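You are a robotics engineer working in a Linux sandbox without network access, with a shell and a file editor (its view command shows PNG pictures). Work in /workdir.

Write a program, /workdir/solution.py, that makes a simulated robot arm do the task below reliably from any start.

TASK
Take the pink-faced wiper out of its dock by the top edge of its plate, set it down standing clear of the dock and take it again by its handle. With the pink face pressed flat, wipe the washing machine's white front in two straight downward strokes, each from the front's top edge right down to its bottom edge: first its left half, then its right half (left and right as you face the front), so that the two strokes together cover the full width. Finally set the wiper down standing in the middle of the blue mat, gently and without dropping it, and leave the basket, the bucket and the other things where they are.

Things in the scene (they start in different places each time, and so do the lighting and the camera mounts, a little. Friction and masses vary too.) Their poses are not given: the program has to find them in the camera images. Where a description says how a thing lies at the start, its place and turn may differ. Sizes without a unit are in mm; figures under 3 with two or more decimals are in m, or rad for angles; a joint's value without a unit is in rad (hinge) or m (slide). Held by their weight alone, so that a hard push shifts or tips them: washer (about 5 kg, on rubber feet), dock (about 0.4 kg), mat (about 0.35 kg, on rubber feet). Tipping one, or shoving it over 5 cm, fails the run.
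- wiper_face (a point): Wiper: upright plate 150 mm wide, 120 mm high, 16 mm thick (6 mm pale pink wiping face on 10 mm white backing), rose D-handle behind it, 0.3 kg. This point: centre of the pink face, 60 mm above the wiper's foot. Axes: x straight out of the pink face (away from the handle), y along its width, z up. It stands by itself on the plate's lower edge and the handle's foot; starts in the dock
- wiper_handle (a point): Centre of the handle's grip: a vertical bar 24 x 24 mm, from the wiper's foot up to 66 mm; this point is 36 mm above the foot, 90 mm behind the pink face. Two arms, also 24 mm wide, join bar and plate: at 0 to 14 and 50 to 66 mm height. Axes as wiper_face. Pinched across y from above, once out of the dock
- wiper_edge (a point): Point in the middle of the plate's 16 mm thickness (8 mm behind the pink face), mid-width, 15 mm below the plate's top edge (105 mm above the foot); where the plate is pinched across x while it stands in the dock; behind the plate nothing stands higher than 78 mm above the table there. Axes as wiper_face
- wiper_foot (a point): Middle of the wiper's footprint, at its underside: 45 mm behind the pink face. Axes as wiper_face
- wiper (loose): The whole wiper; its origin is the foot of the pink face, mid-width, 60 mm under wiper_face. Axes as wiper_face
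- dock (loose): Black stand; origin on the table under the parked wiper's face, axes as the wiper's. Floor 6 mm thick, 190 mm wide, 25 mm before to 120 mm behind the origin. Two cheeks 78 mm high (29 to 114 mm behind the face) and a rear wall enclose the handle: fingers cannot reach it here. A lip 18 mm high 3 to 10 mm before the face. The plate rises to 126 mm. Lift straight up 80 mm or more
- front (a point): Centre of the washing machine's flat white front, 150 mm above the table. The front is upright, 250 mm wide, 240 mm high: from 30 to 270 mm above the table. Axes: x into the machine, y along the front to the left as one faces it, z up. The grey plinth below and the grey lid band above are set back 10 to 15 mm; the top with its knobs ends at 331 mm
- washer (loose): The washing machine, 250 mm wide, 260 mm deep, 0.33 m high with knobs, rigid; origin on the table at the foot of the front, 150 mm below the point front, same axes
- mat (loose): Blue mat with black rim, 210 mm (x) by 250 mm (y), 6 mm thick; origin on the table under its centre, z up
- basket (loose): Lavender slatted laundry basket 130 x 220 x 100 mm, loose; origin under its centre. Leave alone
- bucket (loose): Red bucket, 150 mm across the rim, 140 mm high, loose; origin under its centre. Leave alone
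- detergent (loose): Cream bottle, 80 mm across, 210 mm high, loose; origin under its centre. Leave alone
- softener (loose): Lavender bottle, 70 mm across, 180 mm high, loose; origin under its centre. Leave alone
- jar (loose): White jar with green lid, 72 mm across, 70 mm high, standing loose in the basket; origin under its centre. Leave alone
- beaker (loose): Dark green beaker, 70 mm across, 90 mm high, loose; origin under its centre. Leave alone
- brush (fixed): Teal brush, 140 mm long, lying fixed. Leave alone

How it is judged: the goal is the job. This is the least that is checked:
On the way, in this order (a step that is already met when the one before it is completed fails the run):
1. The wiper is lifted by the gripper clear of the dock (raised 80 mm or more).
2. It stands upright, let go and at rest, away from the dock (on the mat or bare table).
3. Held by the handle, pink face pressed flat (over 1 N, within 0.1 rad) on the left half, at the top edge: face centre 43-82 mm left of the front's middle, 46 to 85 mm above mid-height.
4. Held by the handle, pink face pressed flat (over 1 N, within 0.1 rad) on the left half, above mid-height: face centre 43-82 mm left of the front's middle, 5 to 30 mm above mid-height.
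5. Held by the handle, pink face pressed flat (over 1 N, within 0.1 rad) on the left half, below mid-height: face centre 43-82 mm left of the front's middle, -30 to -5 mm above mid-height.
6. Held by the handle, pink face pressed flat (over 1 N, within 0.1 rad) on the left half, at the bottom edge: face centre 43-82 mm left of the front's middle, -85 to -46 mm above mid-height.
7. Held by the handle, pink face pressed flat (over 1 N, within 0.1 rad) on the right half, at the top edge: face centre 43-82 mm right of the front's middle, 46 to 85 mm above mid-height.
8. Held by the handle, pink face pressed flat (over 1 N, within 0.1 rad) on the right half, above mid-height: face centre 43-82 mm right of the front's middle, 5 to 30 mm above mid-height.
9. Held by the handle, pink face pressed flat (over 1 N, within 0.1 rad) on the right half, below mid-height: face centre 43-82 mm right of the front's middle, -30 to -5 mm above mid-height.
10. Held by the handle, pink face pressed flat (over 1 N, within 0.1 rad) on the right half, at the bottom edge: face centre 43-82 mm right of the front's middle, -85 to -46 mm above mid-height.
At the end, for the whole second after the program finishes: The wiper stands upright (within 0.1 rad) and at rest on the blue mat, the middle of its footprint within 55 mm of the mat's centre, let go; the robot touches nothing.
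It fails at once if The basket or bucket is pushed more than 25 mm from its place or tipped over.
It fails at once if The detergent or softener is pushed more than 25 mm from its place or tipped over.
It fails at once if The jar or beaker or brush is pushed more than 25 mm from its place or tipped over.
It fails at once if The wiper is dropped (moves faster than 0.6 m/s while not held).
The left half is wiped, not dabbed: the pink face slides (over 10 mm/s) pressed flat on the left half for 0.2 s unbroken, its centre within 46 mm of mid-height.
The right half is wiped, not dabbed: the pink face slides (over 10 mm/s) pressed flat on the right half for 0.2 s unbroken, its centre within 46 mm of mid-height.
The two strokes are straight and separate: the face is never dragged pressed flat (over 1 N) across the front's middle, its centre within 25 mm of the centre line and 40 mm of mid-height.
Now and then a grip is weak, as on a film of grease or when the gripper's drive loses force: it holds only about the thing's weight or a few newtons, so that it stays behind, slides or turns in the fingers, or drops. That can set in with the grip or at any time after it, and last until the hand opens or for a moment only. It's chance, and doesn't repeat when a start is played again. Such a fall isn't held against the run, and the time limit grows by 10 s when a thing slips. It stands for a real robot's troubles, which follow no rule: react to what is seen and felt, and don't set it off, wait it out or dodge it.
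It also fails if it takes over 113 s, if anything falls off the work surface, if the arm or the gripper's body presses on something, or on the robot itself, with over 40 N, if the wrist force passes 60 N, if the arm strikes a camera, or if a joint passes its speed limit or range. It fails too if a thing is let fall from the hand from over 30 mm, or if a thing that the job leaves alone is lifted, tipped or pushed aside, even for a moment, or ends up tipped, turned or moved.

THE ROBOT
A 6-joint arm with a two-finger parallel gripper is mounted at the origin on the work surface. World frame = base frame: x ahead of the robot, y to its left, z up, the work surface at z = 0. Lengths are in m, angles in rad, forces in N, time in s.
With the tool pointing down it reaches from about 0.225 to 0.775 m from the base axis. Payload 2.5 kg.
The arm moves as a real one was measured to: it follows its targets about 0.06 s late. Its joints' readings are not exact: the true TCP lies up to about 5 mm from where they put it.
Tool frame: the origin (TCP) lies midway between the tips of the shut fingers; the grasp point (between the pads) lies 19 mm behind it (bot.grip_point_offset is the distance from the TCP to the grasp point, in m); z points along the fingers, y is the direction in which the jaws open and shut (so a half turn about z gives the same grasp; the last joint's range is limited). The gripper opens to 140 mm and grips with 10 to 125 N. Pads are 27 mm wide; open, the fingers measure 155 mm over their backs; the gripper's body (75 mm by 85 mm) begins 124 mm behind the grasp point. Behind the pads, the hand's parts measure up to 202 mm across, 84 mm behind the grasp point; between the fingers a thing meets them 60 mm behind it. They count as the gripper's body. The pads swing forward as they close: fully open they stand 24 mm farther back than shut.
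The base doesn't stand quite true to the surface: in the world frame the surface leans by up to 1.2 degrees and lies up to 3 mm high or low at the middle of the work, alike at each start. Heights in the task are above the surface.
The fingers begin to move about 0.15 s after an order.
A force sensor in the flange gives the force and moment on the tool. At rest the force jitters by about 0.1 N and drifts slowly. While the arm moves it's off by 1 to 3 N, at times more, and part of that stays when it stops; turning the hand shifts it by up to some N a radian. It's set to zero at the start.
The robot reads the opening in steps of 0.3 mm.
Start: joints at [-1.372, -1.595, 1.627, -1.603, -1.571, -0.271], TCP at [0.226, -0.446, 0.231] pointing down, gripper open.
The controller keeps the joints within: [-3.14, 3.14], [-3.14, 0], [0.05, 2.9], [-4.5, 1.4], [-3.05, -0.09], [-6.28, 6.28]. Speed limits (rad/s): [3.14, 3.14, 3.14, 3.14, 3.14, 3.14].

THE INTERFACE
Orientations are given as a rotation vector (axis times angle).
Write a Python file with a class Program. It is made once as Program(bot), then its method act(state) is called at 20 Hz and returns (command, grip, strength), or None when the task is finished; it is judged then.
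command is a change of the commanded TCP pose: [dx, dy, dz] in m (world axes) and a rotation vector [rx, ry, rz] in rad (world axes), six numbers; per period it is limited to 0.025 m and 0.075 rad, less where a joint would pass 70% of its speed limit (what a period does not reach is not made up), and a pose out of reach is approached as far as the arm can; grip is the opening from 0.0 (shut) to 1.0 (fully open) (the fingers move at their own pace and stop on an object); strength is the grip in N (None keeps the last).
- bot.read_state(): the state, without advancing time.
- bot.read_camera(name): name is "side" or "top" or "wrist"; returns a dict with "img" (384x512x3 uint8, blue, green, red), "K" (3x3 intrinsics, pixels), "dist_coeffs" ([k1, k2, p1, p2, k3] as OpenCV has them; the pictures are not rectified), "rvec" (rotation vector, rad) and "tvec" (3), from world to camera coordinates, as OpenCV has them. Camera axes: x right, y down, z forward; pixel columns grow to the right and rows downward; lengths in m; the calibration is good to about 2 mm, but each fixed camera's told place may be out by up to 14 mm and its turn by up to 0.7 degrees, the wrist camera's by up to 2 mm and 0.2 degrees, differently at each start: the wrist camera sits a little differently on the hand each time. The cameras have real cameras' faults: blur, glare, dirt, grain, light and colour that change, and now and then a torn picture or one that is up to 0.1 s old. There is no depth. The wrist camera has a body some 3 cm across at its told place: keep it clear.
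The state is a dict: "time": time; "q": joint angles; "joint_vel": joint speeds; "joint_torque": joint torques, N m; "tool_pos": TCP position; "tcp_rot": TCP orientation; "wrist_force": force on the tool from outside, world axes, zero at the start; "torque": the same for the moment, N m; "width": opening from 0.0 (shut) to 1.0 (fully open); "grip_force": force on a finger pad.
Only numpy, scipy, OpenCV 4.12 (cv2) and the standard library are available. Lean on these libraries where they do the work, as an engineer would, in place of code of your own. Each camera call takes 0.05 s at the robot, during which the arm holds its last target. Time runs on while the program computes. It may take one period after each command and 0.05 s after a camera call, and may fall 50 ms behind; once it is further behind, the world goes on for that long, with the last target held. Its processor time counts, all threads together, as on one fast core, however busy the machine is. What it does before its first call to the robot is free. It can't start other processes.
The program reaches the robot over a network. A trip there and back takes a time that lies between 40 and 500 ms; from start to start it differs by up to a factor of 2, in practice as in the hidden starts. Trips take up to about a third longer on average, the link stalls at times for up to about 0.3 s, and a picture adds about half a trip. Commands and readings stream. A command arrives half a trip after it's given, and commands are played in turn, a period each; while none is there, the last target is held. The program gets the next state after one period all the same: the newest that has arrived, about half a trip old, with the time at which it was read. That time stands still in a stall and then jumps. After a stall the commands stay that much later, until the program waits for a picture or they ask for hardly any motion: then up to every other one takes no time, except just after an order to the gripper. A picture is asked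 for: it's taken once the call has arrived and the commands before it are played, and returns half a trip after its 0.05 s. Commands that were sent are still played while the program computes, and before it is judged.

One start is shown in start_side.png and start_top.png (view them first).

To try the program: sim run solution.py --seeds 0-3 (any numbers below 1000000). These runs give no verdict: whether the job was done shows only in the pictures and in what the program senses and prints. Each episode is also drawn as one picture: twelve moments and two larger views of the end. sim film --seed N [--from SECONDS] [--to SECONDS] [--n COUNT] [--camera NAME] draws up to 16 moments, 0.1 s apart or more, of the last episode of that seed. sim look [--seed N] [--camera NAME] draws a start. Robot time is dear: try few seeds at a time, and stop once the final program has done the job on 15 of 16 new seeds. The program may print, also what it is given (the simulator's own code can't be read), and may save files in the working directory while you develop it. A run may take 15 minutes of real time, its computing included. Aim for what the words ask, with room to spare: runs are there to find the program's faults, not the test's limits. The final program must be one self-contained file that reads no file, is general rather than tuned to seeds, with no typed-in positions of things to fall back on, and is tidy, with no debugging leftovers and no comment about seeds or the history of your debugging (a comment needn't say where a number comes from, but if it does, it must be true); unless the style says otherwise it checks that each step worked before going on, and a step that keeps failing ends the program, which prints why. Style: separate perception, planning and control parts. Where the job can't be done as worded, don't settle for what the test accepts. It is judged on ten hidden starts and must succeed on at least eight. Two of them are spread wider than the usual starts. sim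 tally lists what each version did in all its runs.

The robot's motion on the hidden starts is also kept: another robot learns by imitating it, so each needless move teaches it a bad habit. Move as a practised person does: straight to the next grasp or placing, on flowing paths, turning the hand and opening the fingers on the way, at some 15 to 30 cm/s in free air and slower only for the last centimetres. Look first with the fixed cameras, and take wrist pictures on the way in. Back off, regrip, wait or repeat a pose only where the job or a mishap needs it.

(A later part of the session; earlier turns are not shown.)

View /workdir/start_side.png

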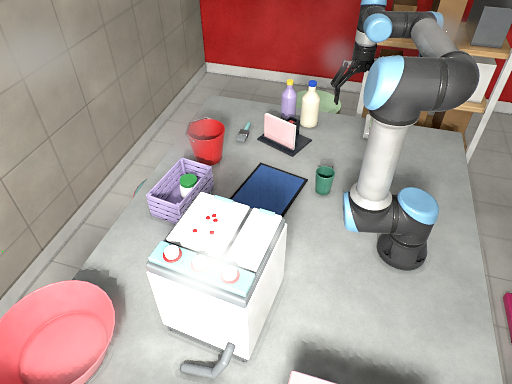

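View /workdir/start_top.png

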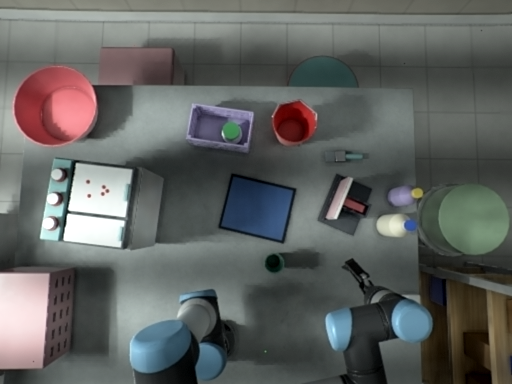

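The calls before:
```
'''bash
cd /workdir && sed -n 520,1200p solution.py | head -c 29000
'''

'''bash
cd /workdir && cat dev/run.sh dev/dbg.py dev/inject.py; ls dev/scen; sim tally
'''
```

```text

    def judged(found):
        return Fit(found.support * colour_match(view, found.pose), found.pose)

    found = judged(best_fit([fitted(moved(slide, 0), (7, 4, 2)) for slide in (-0.004, 0.002, 0.008)]))
    if found.support < SURE:
        rough = [fitted(moved(slide, angle), (20, 10, 5)) for angle in turn_steps(12, -108, 109) for slide in (0, 0.022)]
        slipped = best_fit([judged(fitted(f.pose, (8, 4, 2))) for f in sorted(rough, key=lambda f: -f.support)[:5]])
        found = slipped if slipped.support > found.support + 0.08 else found
    return Fit(found.support, inv(tool) @ found.pose)


def see_wiper_docked(view, dock):
    found = fit([view], WIPER_IN_DOCK, dock, ON_SURFACE, (8, 4, 2))
    return Fit(found.support, found.pose @ frame((0, 0, FLOOR)))


def see_wiper_lying(views, pose):
    """The wiper near a pose; it is taken to be tipped from that pose only if that fits clearly better."""
    level = fit(views, WIPER, pose, ON_SURFACE, (12, 7, 4, 2))
    if level.support > SURE + 0.1:
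        return level
    tipped = fit(views, WIPER, level.pose, ANY_WAY, (10, 7, 5, 3, 2))
    return tipped if tipped.support > level.support + 0.1 else level


def search_wiper(views, area, surface):
    """The wiper's pose, however it has come to rest in an area of the first view; likelier ways are tried first."""
    view, found = views[0], Fit(0, None)
    floor = apply(surface, (np.mean(area[0]), np.mean(area[1]), FLOOR / 2))[2]
    for rests in ([UPRIGHT, FACE_DOWN], ON_SIDE + OVERTURNED, PROPPED):
        for rest in (shifted(rest, floor * UP) for rest in rests):
            for rough in search(view, WIPER, rest, 0.07, turn_steps(15), area, 0.007, 2):
                near = search(view, WIPER, rest, 0.07, turn_between(rest, rough.pose)[2] + turn_steps(7, -14, 15),
                              around(apply(rough.pose, WIPER.centre), 0.04), 0.005)[0]
                seen = see_wiper_lying(views, fit([view], WIPER, near.pose, ON_SURFACE, (12, 6)).pose)
                found = best_fit([found, Fit(seen.support * min(colour_match(view, seen.pose) + 0.1, 1), seen.pose)])
        if found.support > SURE:
            break
    return found


# ================================================================== planning

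TIP = frame((0, 0, 0.0188))  # from the grasp point to the TCP
MAX_LEAN = np.radians(60)
MARGIN = 0.012
HOVER = 0.11

Grasp = namedtuple("Grasp", "tool thickness strength")


def grasp_at(point_mm, approach, jaws, thickness_mm, strength):
    """A grasp in the wiper's frame: the fingers point along approach and shut along jaws."""
    pose = frame(np.array(point_mm) * MM)
    pose[:3, :3] = np.c_[np.cross(jaws, approach), jaws, approach]
    return Grasp(pose @ TIP, thickness_mm * MM, strength)


def handle_grasp(degrees, side=1):
    """Across the handle's bar, the hand leaning back from the plate; side 1 has the camera toward the plate."""
    angle = np.radians(degrees)
    return grasp_at((-90, 0, 36), (np.sin(angle), 0, -np.cos(angle)), (0, -side, 0), 24, 80)


def plate_grasp(y, z, degrees, side=1, strength=80):
    """Across the plate, the hand leaning toward the plate's left."""
    angle = np.radians(degrees)
    return grasp_at((-8, y, z), (0, -np.sin(angle), -np.cos(angle)), (-side, 0, 0), 16, strength)


# Leaning back keeps the camera clear of the washer and shows it the whole wiper.
BY_HANDLE = handle_grasp(17)
BY_EDGE = [plate_grasp(0, 105, 0, side, 40) for side in (1, -1)]
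GRASPS = (BY_EDGE + [handle_grasp(angle, side) for angle in (17, 35, 52, 70, 90, 110, 130, 160, 190) for side in (1, -1)]
          + [plate_grasp(way * y, z, way * angle, side) for way in (1, -1) for side in (1, -1)
             for y, z, angle in ((50, 98, 45), (52, 95, 54), (57, 60, 90), (52, 25, 130))])


def opening_for(grasp):
    return grasp.thickness + 0.038


def lean(tools):
    return np.arccos(np.clip(-tools[..., 2, 2], -1, 1))


def backed_off(tool, distance):
    return tool @ frame((0, 0, -distance))


def hand_spheres(opening):
    """Spheres (x, y, z, radius) in the tool frame round the fingers, the gripper's body and, last, the camera."""
    finger = [(opening / 2 + 0.005, z, 0.013) for z in (-0.013, -0.035, -0.057)]
    finger += [(opening / 2 + 0.014, -0.08, 0.016)] + [(0.043 + 0.27 * opening, z, 0.02) for z in (-0.105, -0.135)]
    return np.array([(0, side * y, z, r) for y, z, r in finger for side in (-1, 1)]
                    + [(0, 0, -0.18, 0.05), (0, 0, -0.23, 0.05), (0.081, 0, -0.225, 0.025)])


def arm_spheres(tools):
    """Centres and radii of spheres along the wrist and forearm, and how far each pose lies inside the arm's reach."""
    axis = tools[:, :3, 2]
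    wrist = tools[:, :3, 3] - 0.3434 * axis
    radius = norm(wrist[:, :2], axis=1)
    pan = np.arctan2(wrist[:, 1], wrist[:, 0]) - np.arcsin(np.minimum(0.1333 / radius, 1))
    out = np.c_[np.cos(pan), np.sin(pan), 0 * pan]
    left = np.cross(UP, out)
    link = np.cross(left, axis)
    bend = norm(link, axis=1)
    knuckle = wrist + 0.0997 * link / (bend[:, None] + 1e-9)
    ahead, above = np.sum(knuckle * out, 1), knuckle[:, 2] - 0.1625
    span = np.hypot(ahead, above)
    lift = np.arctan2(above, ahead) + np.arccos(np.minimum((0.425 ** 2 + span ** 2 - 0.3922 ** 2) / (0.85 * span), 1))
    elbow = 0.425 * np.cos(lift)[:, None] * out + (0.1625 + 0.425 * np.sin(lift))[:, None] * UP
    forearm = knuckle - 0.126 * left
    centres = [wrist + 0.06 * axis, wrist, knuckle, (knuckle + forearm) / 2]
    centres += [forearm + share * (elbow - forearm) for share in (0, 0.2, 0.4, 0.6, 0.8)]
    slack = np.min([0.81 - span, span - 0.24, radius - 0.19, 0.2 * (bend - 0.4)], 0)
    return np.stack(centres, 1), np.array([0.045, 0.06, 0.055] + [0.05] * 6), slack


def robot_spheres(tools, opening):
    """Centres and radii of the spheres of hand and arm at each tool pose, and by how much the arm can take each."""
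    hand = hand_spheres(opening)
    on_hand = np.einsum("nij,kj->nki", tools[:, :3, :3], hand[:, :3]) + tools[:, None, :3, 3]
    on_arm, arm_radii, slack = arm_spheres(tools)
    camera_gap = (norm(on_arm[:, 3:] - on_hand[:, -1:], axis=2) - arm_radii[3:]).min(1) - hand[-1, 3]
    return np.concatenate([on_hand, on_arm], 1), np.r_[hand[:, 3], arm_radii], np.minimum(slack, camera_gap + 0.015)


class Block:
    """An obstacle: a box, optionally with its upright edges rounded."""

    def __init__(self, pose, lo, hi, rounding=0.0, growth=0.0):
        self.inverse = inv(pose @ frame(np.add(lo, hi) / 2))
        self.half = np.subtract(hi, lo) / 2 - (rounding, rounding, 0)
        self.rounding, self.growth = rounding, growth

    def distance(self, points):
        d = np.abs(apply(self.inverse, points)) - self.half
        flat = norm(np.maximum(d[..., :2], 0), axis=-1) + np.minimum(d[..., :2].max(-1), 0) - self.rounding
        inside = np.minimum(np.maximum(flat, d[..., 2]), 0)
        return np.hypot(np.maximum(flat, 0), np.maximum(d[..., 2], 0)) + inside - self.growth


class Path:
    """Tool poses along a curve, the hand turning about one axis by a share of rotvec at each point."""

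    TURN_RATE = 1.2

    def __init__(self, start, points, rotvec, shares):
        keep = np.r_[True, norm(np.diff(points, axis=0), axis=1) + np.diff(shares) * norm(rotvec) > 1e-9]
        self.start, self.points, self.rotvec, self.shares = start, points[keep], rotvec, shares[keep]

    @classmethod
    def straight(cls, start, goal):
        shares = np.linspace(0, 1, 60)
        return cls(start, np.linspace(start[:3, 3], goal[:3, 3], 60), turn_between(start, goal), shares)

    @classmethod
    def arc(cls, start, goal, rotvec, leave, arrive, bulge):
        """Straight along leave, then a curve pulled aside by bulge, then straight back along arrive to the goal."""
        a, b = start[:3, 3] + leave, goal[:3, 3] + arrive
        run_out = min(0.04, 0.25 * norm(b - a)) / (1 + (norm(bulge) / 0.05) ** 2)
        c, d = (p + run_out * v / (norm(v) + 1e-9) for p, v in ((a, leave), (b, arrive)))
        inward = (d - c) / 5 / (1 + (norm(bulge) / 0.15) ** 2)
        controls = np.array([a, c, c + inward + bulge, d - inward + bulge, d, b])
        t = np.linspace(0, 1, 80)
        points = np.vstack([np.linspace(start[:3, 3], a, 20), BPoly(controls[:, None], [0, 1])(t),
                            np.linspace(b, goal[:3, 3], 20)])
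        return cls(start, points, rotvec, np.r_[np.zeros(20), t * t * (3 - 2 * t), np.ones(20)])

    def turning(self):
        """Numbers of the first and last point of the part in which the hand turns."""
        return np.sum(self.shares <= 0) - 1, np.sum(self.shares < 1)

    def poses(self, at):
        """Poses at fractional point numbers."""
        numbers = np.arange(len(self.points))
        poses = np.tile(np.eye(4), (len(at), 1, 1))
        turns = Rotation.from_rotvec(np.outer(np.interp(at, numbers, self.shares), self.rotvec))
        poses[:, :3, :3] = turns.as_matrix() @ self.start[:3, :3]
        poses[:, :3, 3] = np.array([np.interp(at, numbers, c) for c in self.points.T]).T
        return poses

    def timed(self, speed=0.28, acceleration=0.8):
        """One pose a period, from rest to rest, slowing down for tight bends."""
        if len(self.points) < 3:
            return []
        turn_rate = self.TURN_RATE * (1 if lean(self.poses([0, len(self.points)])).max() < 0.5 else 0.7)
        steps = np.diff(np.c_[self.points, self.shares * norm(self.rotvec) * speed / turn_rate], axis=0)
        lengths = norm(steps, axis=1)
        way = np.r_[0, np.cumsum(lengths)]
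        bends = norm(np.diff(steps / lengths[:, None], axis=0), axis=1) / (lengths[1:] + lengths[:-1]) * 2
        squares = np.r_[0, np.clip(1.5 * acceleration / (bends + 1e-9), 0.03 ** 2, speed ** 2), 0]
        gain = 2 * acceleration * way
        squares = np.minimum(np.minimum.accumulate(squares - gain) + gain,
                             np.minimum.accumulate((squares + gain)[::-1])[::-1] - gain)
        speeds = np.sqrt(np.maximum(squares, 0))
        times = np.r_[0, np.cumsum(2 * lengths / (speeds[1:] + speeds[:-1]))]
        progress = np.interp(np.arange(-1, times[-1] / PERIOD + 3) * PERIOD, times, way)
        progress = np.convolve(progress, np.ones(3) / 3, "valid")
        return self.poses(np.interp(progress, way, np.arange(len(way))))


class Planner:
    """Chooses grasps, resting places and routes that keep the robot and the wiper clear of everything else."""

    STROKE_OFFSET, STROKE_TOP, STROKE_BOTTOM = 0.060, 0.160, 0.020  # of the wiper's origin, on the washer

    def __init__(self, scene, bystanders):
        self.scene = scene
        self.bystanders = [Block(pose, model.lo.min(0), model.hi.max(0), 0 if model is BASKET else model.hi[:, 0].max(), 0.012)
                           for model, pose in bystanders if pose is not None]
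        self.unseen_height = max([0] + [model.hi[:, 2].max() for model, pose in bystanders if pose is None])

    def blocks(self):
        washer, dock = self.scene.pose("washer"), self.scene.pose("dock")
        return self.bystanders + [
            Block(washer, (0, -0.125, 0), (0.26, 0.125, 0.31)), Block(washer, (0.2, -0.1, 0), (0.25, 0.1, 0.331)),
            Block(dock, (-0.12, -0.026, 0), (-0.029, 0.026, 0.078)), Block(dock, (0.003, -0.08, 0), (0.01, 0.08, 0.018)),
            Block(np.eye(4), (-0.16, -0.16, 0), (0.16, 0.16, 0.24), 0.16)]

    def height(self, points):
        return apply(inv(self.scene.surface), points)[..., 2]

    def crowding(self, tools, opening, held=None, wiper=None):
        """For each tool pose, by how much it falls short of the margin, with the wiper held or lying at a pose."""
        centres, radii, slack = robot_spheres(tools, opening)
        gaps = [slack, (self.height(centres) - radii).min(1) + 0.004]
        if wiper is not None:
            gaps += [(Block(wiper, lo, hi).distance(centres) - radii).min(1) + 0.006 for lo, hi in zip(WIPER.lo, WIPER.hi)]
        if held is not None:
            outline = np.vstack([wiper_corners(held), apply(held, WIPER.points[::9])])
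            on_wiper = np.einsum("nij,kj->nki", tools[:, :3, :3], outline) + tools[:, None, :3, 3]
            gaps.append(self.height(on_wiper).min(1) - FLOOR + MARGIN)
            centres, radii = np.concatenate([centres, on_wiper], 1), np.r_[radii, np.zeros(len(outline))]
        gaps += [(block.distance(centres) - radii).min(1) for block in self.blocks()]
        return np.maximum(MARGIN - np.array(gaps), 0).sum(0)

    def pose_cost(self, tools, opening=0.06):
        """How awkward each tool pose is; infinite if it cannot be taken."""
        cost, possible = np.full(len(tools), np.inf), lean(tools) < MAX_LEAN
        if possible.any():
            crowding = self.crowding(tools[possible], opening)
            cost[possible] = np.where(crowding < 1.2 * MARGIN, 60 * crowding + 0.3 * lean(tools[possible]) ** 2, np.inf)
        return cost

    def route(self, start, goal, leave, arrive, opening, wrist_angle, held=None, wiper=None):
        """The most direct arc from start to goal that stays clear."""
        rotvec = turn_between(start, goal)
        if norm(rotvec) > 1.5 and abs(wrist_angle - rotvec[2]) > 5.0:
            rotvec *= 1 - 2 * np.pi / norm(rotvec)
        far = norm((goal - start)[:2, 3]) > 0.15
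        best, least = None, np.inf
        aside = np.cross(UP, (goal - start)[:3, 3])
        aside /= norm(aside) + 1e-9
        for bulge in sorted((lift * UP + side * aside for lift in (0, 0.03, 0.07, 0.12, 0.18, 0.25, 0.34)
                             for side in (0, -0.06, 0.06)), key=norm):
            if least < 0.1 * norm(bulge):
                break
            path = Path.arc(start, goal, rotvec, np.asarray(leave, float), np.asarray(arrive, float), bulge)
            tools = path.poses(np.linspace(*path.turning(), 40))
            crowding = self.crowding(tools, opening, held, wiper)
            if far and self.unseen_height:
                lowest = tools[:, 2, 3] - (0 if held is None else start[2, 3] - wiper_corners(start @ held)[:, 2].min())
                between = np.minimum(*(norm(tools[:, :2, 3] - end[:2, 3], axis=1) for end in (start, goal))) > 0.05
                crowding += 0.3 * between * np.maximum(self.unseen_height + MARGIN - lowest, 0)
            cost = 1000 * np.sum(crowding[1:] * norm(np.diff(tools[:, :3, 3], axis=0), axis=1)) + 0.1 * norm(bulge)
            if cost < least:
                best, least = path, cost
        return best

    def on_mat(self, rest, yaw):
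        """The wiper lying in the middle of the mat, turned by yaw from facing the washer."""
        mat = self.scene.pose("mat")
        return mat @ frame((0, 0, FLOOR), (0, 0, heading(self.scene.pose("washer")) + yaw - heading(mat))) @ rest

    def places(self, to_wipe):
        """Ways to lay the wiper on the mat, the work left after each, and the cost of each grasp at each."""
        ways = [(rest, yaw) for rest in [UPRIGHT, FACE_DOWN] + ON_SIDE for yaw in turn_steps(30, -180, 180)]
        poses = np.array([self.on_mat(*way) for way in ways])
        tools = poses[:, None] @ np.array([g.tool for g in GRASPS])
        costs = self.pose_cost(tools.reshape(-1, 4, 4)).reshape(len(ways), -1)
        left = np.array([np.inf if rest is not UPRIGHT else 0.6 * abs(yaw) * to_wipe for rest, yaw in ways])
        left += to_wipe * np.minimum(self.pose_cost(poses @ BY_HANDLE.tool), 10)
        for _ in range(2):
            left = np.minimum(left, 2 + (costs + (costs + left[:, None]).min(0)).min(1))
        return poses, left, costs

    def can_take(self, wiper, grasp):
        tool = wiper @ grasp.tool
        return np.isfinite(self.pose_cost(np.array([tool, backed_off(tool, HOVER)]), opening_for(grasp))).all()

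    def choose_grasp(self, wiper, hand, to_wipe, allowed):
        """The grasp that leads to the wiper standing on the mat with the least work."""
        poses, left, costs = self.places(to_wipe)
        tools = wiper @ np.array([g.tool for g in GRASPS])
        total = self.pose_cost(tools) + self.pose_cost(backed_off(tools, HOVER)) + 0.3 * norm(turn_between(hand, tools), axis=1)
        total += (costs + (left + 0.3 * norm(turn_between(wiper, poses), axis=1))[:, None]).min(0)
        total[[not any(g is a for a in allowed) for g in GRASPS]] = np.inf
        if not np.isfinite(total.min()):
            raise Mishap("the wiper lies where no grasp fits")
        return GRASPS[total.argmin()]

    def choose_place(self, hand, held, to_wipe):
        """Where on the mat, and which way up, to put the wiper as it is held now."""
        poses, left, _ = self.places(to_wipe)
        total = self.pose_cost(poses @ inv(held)) + left + 0.3 * norm(turn_between(hand @ held, poses), axis=1)
        if not np.isfinite(total.min()):
            raise Failure("there is no way to put the wiper down as it is held")
        return poses[total.argmin()]

    def lookout(self, hand, spot):
        """A pose near the hand's from which the wrist camera sees a spot on the surface ahead of the fingers."""
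        level = turned_about(hand, hand[:3, 3], aligning(hand[:3, 2], -UP)) if lean(hand) > 0.4 else hand
        tools = []
        for yaw in turn_steps(45, -180, 180):
            tool = frame(rotvec=(0, 0, yaw)) @ level
            sight = tool[:3, :3] @ (-0.1, 0, 1)
            for height in (0.44, 0.52, 0.6):
                camera = np.r_[spot[:2], 0.05] + sight * (height - 0.05) / sight[2]
                tools.append(shifted(tool, camera - apply(tool, hand_spheres(0)[-1, :3])))
        tools = np.array(tools)
        cost = 60 * self.crowding(tools, 0.06) + 0.3 * norm(turn_between(hand, tools), axis=1) + 2 * tools[:, 2, 3]
        return tools[cost.argmin()]

    def on_front(self, side, height, depth):
        """The wiper square to the front's left (side 1) or right half, its face depth past the front."""
        return self.scene.pose("washer") @ frame((depth, side * self.STROKE_OFFSET, height))

    def off_front(self, wiper):
        """The shift that takes the wiper clear of the front, if it is close to it."""
        washer = self.scene.pose("washer")
        corners = wiper_corners(inv(washer) @ wiper)
        facing = np.abs(corners[:, 1]).min() < 0.14 and corners[:, 0].max() < 0.05
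        return -washer[:3, 0] * facing * np.clip(corners[:, 0].max() + 0.014, 0, 0.02)

    def gap(self, wiper):
        """Height of the wiper's lowest corner above what it would come down on."""
        corners = wiper_corners(wiper)
        on_mat = (np.abs(apply(inv(self.scene.pose("mat")), corners)[:, :2]) < MAT.hi[1, :2]).all(1).any()
        return self.height(corners).min() - (FLOOR if on_mat or self.in_dock(wiper) else 0.0)

    def ways_to_rest(self, wiper):
        """The wiper rolled over its lowest edge onto each side it can rest on, the nearest first, upright favoured."""
        normal, corners = self.scene.surface[:3, 2], wiper_corners(wiper)
        edge = corners[self.height(corners) < self.height(corners).min() + 0.005].mean(0)
        tilts = [aligning(wiper[:3, :3] @ rest[2, :3], normal) for rest in [UPRIGHT, FACE_DOWN] + ON_SIDE]
        rolled = [turned_about(wiper, edge, tilt) for tilt in sorted(tilts, key=lambda t: norm(t) - 0.4 * (t is tilts[0]))]
        return [shifted(pose, -self.gap(pose) * normal) for pose in rolled]

    def settled(self, wiper):
        return min(self.ways_to_rest(wiper), key=lambda pose: norm(turn_between(wiper, pose)))

    def landing(self, hand, held, centre=None, most_turn=1.4):
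        """The tool pose at which the held wiper rests, over centre or where it is; unturned if no way to rest fits."""
        wiper = hand @ held
        for pose in self.ways_to_rest(wiper) + [shifted(wiper, -self.gap(wiper) * self.scene.surface[:3, 2])]:
            if centre is not None:
                pose = shifted(pose, (centre - apply(pose, WIPER_MIDDLE)) * (1, 1, 0))
                pose = shifted(pose, -self.gap(pose) * UP)
            tool, turn = pose @ inv(held), norm(turn_between(wiper, pose))
            if turn < 0.12 or (turn < most_turn and np.isfinite(self.pose_cost(tool[None])[0])):
                return tool

    def roll(self, start, goal, held, clearance=0.012):
        """Timed poses that turn the hand to goal while the wiper's lowest edge stays just off the floor."""
        tools = Path.straight(start, shifted(goal, clearance * UP)).timed(0.15, 0.5)
        return [shifted(tool, UP * np.clip(clearance - self.gap(tool @ held), 0, 0.002 * k)) for k, tool in enumerate(tools)]

    def in_dock(self, wiper):
        relative = inv(self.scene.pose("dock")) @ wiper
        return norm(relative[:2, 3]) < 0.015 and relative[2, 3] < 0.085 and norm(turn_between(np.eye(4), relative)) < 0.3

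    def stands(self, wiper):
        return wiper[:3, 2] @ self.scene.surface[:3, 2] > np.cos(0.07) and self.height(wiper[:3, 3]) < 0.02

    def put_away(self, wiper):
        return self.stands(wiper) and norm(apply(inv(self.scene.pose("mat")) @ wiper, WIPER_MIDDLE)[:2]) < 0.03


# =================================================================== control

FULL_OPENING = 0.14


class Arm:
    """Streams commands. Its generator methods yield one command a period."""

    def __init__(self, bot):
        self.bot, self.state = bot, bot.read_state()
        self.target = self.pose
        self.opening, self.strength = FULL_OPENING, 40

    @property
    def pose(self):
        return frame(self.state["tool_pos"], self.state["tcp_rot"])

    @property
    def width(self):
        return self.state["width"] * FULL_OPENING

    @property
    def wrench(self):
        return np.r_[self.state["wrist_force"], self.state["torque"]]

    def grips(self, grasp):
        return abs(self.width - grasp.thickness) < 0.007

    def grips_firmly(self, grasp):
        return self.grips(grasp) and self.state["grip_force"] > 0.7 * grasp.strength

    def command(self, pose):
        change = np.r_[pose[:3, 3] - self.target[:3, 3], turn_between(self.target, pose)]
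        self.target = pose
        return change, self.opening / FULL_OPENING, self.strength

    def hold(self, periods):
        for _ in range(periods):
            yield self.command(self.target)

    def follow(self, poses, trouble=lambda: None):
        """Play a timed path; brake and raise a Mishap on a knock or as soon as trouble names something."""
        force = self.state["wrist_force"]
        for k, pose in enumerate(poses):
            reason = "the hand met something" if norm(self.state["wrist_force"] - force) > 30 else trouble()
            if reason:
                step = self.target[:3, 3] - poses[max(k - 2, 0)][:3, 3] if k else np.zeros(3)
                for share in (0.6, 0.25):
                    yield self.command(shifted(self.target, share * step))
                raise Mishap(reason)
            yield self.command(pose)

    def look(self, camera="wrist"):
        """A picture with the arm at rest."""
        yield from self.hold(2)
        shot = self.bot.read_camera(camera)
        self.state = self.bot.read_state()
        if norm((self.pose - self.target)[:3, 3]) > 0.012 or norm(turn_between(self.pose, self.target)) > 0.05:
            self.target = self.pose
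        return View(camera, shot, self.width)

    def close(self, grasp):
        """Shut the fingers on the wiper; if the grip feels weak, let go and shut them again."""
        for _ in range(3):
            self.opening, self.strength = 0.0, grasp.strength
            deadline, met = self.state["time"] + 1.8, False
            while self.state["time"] < deadline and self.width > grasp.thickness / 2:
                if self.grips_firmly(grasp):
                    return
                if self.grips(grasp) and not met:
                    deadline, met = self.state["time"] + 0.3, True
                yield self.command(self.target)
            missed = not self.grips(grasp)
            yield from self.release(grasp)
            while self.width < grasp.thickness + 0.01 and self.state["time"] < deadline + 1.5:
                yield self.command(self.target)
            if missed:
                break
        raise Mishap("the fingers got no firm hold of the wiper")

    def release(self, grasp):
        """Open the fingers, staying put until they have begun to move."""
        self.opening = opening_for(grasp)
        yield from self.hold(5)

    def touch(self, goal, direction, doubt, beyond, lead, trouble):
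        """Move along direction to the contact expected at goal, creeping from doubt before it to beyond past it.

        The target never runs more than lead ahead of the measured pose there, which bounds the force however
        late the readings come. Returns the force read just before contact, or None if nothing was touched.
        """
        def progress(pose):
            return (pose - goal)[:3, 3] @ direction

        rest, quiet = self.wrench, [self.state["wrist_force"]]
        start = shifted(goal, direction * max(-doubt, progress(self.target)))
        approach = list(Path.straight(self.target, start).timed(0.15, 0.6))
        deadline = self.state["time"] + len(approach) * PERIOD + (doubt + beyond) / 0.003 + 1
        while (approach or progress(self.pose) < beyond - 0.0005) and self.state["time"] < deadline:
            change = self.wrench - rest
            push, twist = -change[:3] @ direction, norm(change[3:])
            if push > 8 or (push > 3.5 and twist > 0.25):
                return np.median(quiet[-8:], 0)
            if twist < 0.15:
                quiet.append(self.state["wrist_force"])
            if trouble():
                raise Mishap(trouble())
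            if approach:
                yield self.command(approach.pop(0))
            else:
                limit = min(max(progress(self.pose) + lead, lead - doubt), beyond)
                step = np.clip(limit - progress(self.target), 0, 0.008 * PERIOD)
                yield self.command(shifted(self.target, step * direction))
        return None


class Front:
    """Running estimate (a Kalman filter) of how deep the front lies at each height, from position and force."""

    STIFFNESS, BEYOND_TCP = 5500, 15000  # N/m, from the commanded and from the measured pose

    def __init__(self, height, depth):
        self.origin = height
        self.line, self.covariance = np.array([depth, 0.0]), np.diag([0.0005 ** 2, 0.006 ** 2])

    def depth(self, height):
        return self.line @ (1, height - self.origin)

    def update(self, height, depth, force):
        felt = depth - force / self.BEYOND_TCP if force > 1.5 else max(depth, self.depth(height)) + 0.0004
        row = np.array([1, height - self.origin])
        self.covariance[0, 0] += 0.00005 ** 2
        gain = self.covariance @ row / (row @ self.covariance @ row + 0.0002 ** 2)
        self.line = self.line + gain * (felt - self.depth(height))
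        self.covariance -= np.outer(gain, row @ self.covariance)


def stroke(arm, washer, held, bias, bottom, trouble):
    """From first contact, press the face on the front and slide it straight down. Returns the front's depth."""
    press, least = 8.0, 2.0

    def on_washer(tool):
        """Height and depth of the face, taking the hand's turn as commanded."""
        place = apply(inv(washer), tool[:3, 3] + start[:3, :3] @ held[:3, 3])
        return place[2], place[0]

    def force():
        return (bias - arm.state["wrist_force"]) @ washer[:3, 0]

    start = arm.target
    top, start_depth = on_washer(start)
    contact = on_washer(arm.pose)[1] - force() / Front.BEYOND_TCP
    front = Front(top, contact)
    slide = Path.straight(np.eye(4), frame((0, 0, bottom - top))).timed(0.08, 0.25)[:, 2, 3]
    read_at, light = None, 0
    for drop in np.r_[0, 0, slide, np.full(20, slide[-1])]:
        height, depth = on_washer(arm.pose)
        if arm.state["time"] != read_at:
            read_at = arm.state["time"]
            front.update(height, depth, force())
            light = light + 1 if force() < least else 0
        if trouble():
            raise Mishap(trouble())
        if light > 2 or abs(front.depth(height) - contact) > 0.004:
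            raise Mishap("the face did not stay pressed flat on the front")
        if drop == slide[-1] and height < bottom + 0.008:
            return contact
        now = on_washer(arm.target)[1]
        wanted = now + np.clip(front.depth(top + drop) + press / Front.STIFFNESS - now, -0.001, 0.0004)
        yield arm.command(shifted(start, washer[:3, :3] @ (wanted - start_depth, 0, drop)))
    raise Mishap("the stroke did not reach the bottom edge")


# ====================================================================== task

class Program:
    MAX_MISHAPS = 8
    STANDOFF = 0.036  # the wiper comes no nearer to the front or the mat before its place in the fingers is checked
    DOCK_LIFT = 0.10

    def __init__(self, bot):
        self.arm = Arm(bot)
        self.scene = self.planner = None
        self.wiper = None  # its pose
```

```text
#!/bin/bash
# usage: run.sh seeds [extra dev file]
cd /workdir
cat solution.py dev/dbg.py $2 > dev/try.py
sim run dev/try.py --seeds $1 > dev/out.txt 2>&1
awk '/^seed/{s=$2; sub(":","",s)} /FILE/{print "mv",$2,"data/r" s ".pk"}' dev/out.txt | sh
cat dev/out.txt >> dev/all.txt
grep -v -e FILE -e 'printed:' -e 'drawn' dev/out.txt | sed 's/peaks (forces.*limit)//'

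import pickle as _pk, os as _os, time as _time
_f='data/r%d.pkl'%_os.getpid();_fh=open(_f,'wb');print('FILE',_f)
_P=Program;_tag=['']
def _w(k,v): _pk.dump((k,v),_fh);_fh.flush()
def _xyz(T): return '(%.1f %.1f %.1f | h%.1f tilt%.1f)'%(*(T[:3,3]*1e3),np.degrees(heading(T)),np.degrees(np.arccos(min(1,T[2,2]))))
class _Bot:
    def __init__(s,b,p): s.b=b;s.p=p
    def read_state(s): return s.b.read_state()
    def read_camera(s,n):
        c=s.b.read_camera(n);_w('shot',(_tag[0],n,c,s.b.read_state(),s.p.arm.target,dict(wiper=s.p.wiper,held=s.p.held if s.p.grasp else None)));return c
def _wrap(cls,name,after=None):
    f=getattr(cls,name)
    def g(s,*a,**k):
        _tag[0]=name;r=yield from f(s,*a,**k)
        if after: after(s,a,r)
        return r
    setattr(cls,name,g)
def _t(s): return '%5.1f'%getattr(s,'arm',s).state['time']
_sup=[]
_fit=fit
def fit(view,model,*a,**k):
    r=_fit(view,model,*a,**k);_sup.append(r.support);return r
def _s():
    r=' '.join('%.2f'%x for x in (_sup if len(_sup)<7 else [len(_sup)]+sorted(_sup)[::-1][:6]));_sup.clear();return r
for _n in('pick_up','wipe','set_down','take_stock'):_wrap(_P,_n)
_wrap(_P,'check_wiper',lambda s,a,r:print(_t(s),'wiper',_xyz(s.wiper),_s()))
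_wrap(_P,'find_wiper',lambda s,a,r:print(_t(s),'FOUND',_xyz(s.wiper),_s()))
_wrap(_P,'check_held',lambda s,a,r:print(_t(s),'held',_xyz(s.grasp.tool@s.held),_s()))
_wrap(_P,'lower')
_wrap(Arm,'close')
_wrap(Arm,'touch',lambda s,a,r:print(_t(s),'touch',r is not None,'at %.1f mm'%((s.pose-a[0])[:3,3]@a[1]*1e3),_s()))
_stroke=stroke
def stroke(arm,washer,held,bias,*a):
    _tag[0]='stroke';F=[];g=_stroke(arm,washer,held,bias,*a)
    try:
        while 1:
            F.append((bias-arm.state['wrist_force'])@washer[:3,0]);yield next(g)
    except StopIteration as e:
        print(_t(arm),'stroke depth %.1f F min %.1f mean %.1f max %.1f'%(e.value*1e3,min(F),np.mean(F),max(F)));return e.value
class Program(_P):
    def __init__(s,bot):
        super().__init__(bot);s.arm.bot=_Bot(bot,s)
    def look_around(s):
        super().look_around();print('survey',[(n,_xyz(s.scene.pose(n))) for n in('washer','dock','mat')],'unseen',s.planner.unseen_height,_s())
    def act(s,st):
        r=super().act(st);_w('log',(_tag[0],st,s.arm.target,s.arm.opening))
        if r is None and s.scene: _w('log',('end',st,s.arm.target,{n:s.scene.pose(n) for n in('washer','dock','mat')}))
        return r

# development only: loosen the fingers at a chosen moment
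def _claim():
    for n in sorted(_os.listdir('dev/scen')):
        try:
            _os.rename('dev/scen/'+n,'dev/scen_used');return n.split('_',1)[1].split(',')
        except OSError: pass
_sc=_claim();print('SCENARIO',_sc)
_P2=Program
class Program(_P2):
    n=0;last='';t0=None;over=False
    def act(s,st):
        r=super().act(st)
        if r is None or not _sc: return r
        tag,count,delay,gap,dur=_sc[0],int(_sc[1]),float(_sc[2]),float(_sc[3]),float(_sc[4])
        if _tag[0]!=s.last:
            s.last=_tag[0]
            if s.last==tag:
                s.n+=1
                if s.n==count: s.t0=st['time']+delay
        if s.t0 and not s.over and st['time']>s.t0:
            if r[1]>0 or st['time']>s.t0+dur or not s.grasp: s.over=True
            else: return r[0],(s.grasp.thickness+gap*1e-3)/.14,r[2]
        return r
version 1, dev/probe.py: 2 runs, on seeds 0-1; peak wrist force 0 N, highest fall 0 mm, largest shift of a thing to be left alone 0 mm
version 2, dev/probe.py: 12 runs, on seeds 2-13; peak wrist force 0 N, highest fall 0 mm, largest shift of a thing to be left alone 0 mm
version 3, dev/explore.py: 3 runs, on seeds 7-8; peak wrist force 60 N, highest fall 0 mm, largest shift of a thing to be left alone 0 mm
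version 4, dev/explore.py: 3 runs, on seeds 2-4; peak wrist force 25 N, highest fall 0 mm, largest shift of a thing to be left alone 0 mm
version 5, dev/wm.py: 1 runs, on seeds 10; peak wrist force 6 N, highest fall 0 mm, largest shift of a thing to be left alone 0 mm
version 6, dev/try.py: 4 runs, on seeds 0-3; peak wrist force 60 N, highest fall 0 mm, largest shift of a thing to be left alone 0 mm
version 7, dev/try.py: 4 runs, on seeds 0,2,4-5; peak wrist force 30 N, highest fall 91 mm, largest shift of a thing to be left alone 0 mm
The program as it stands hasn't run.
```

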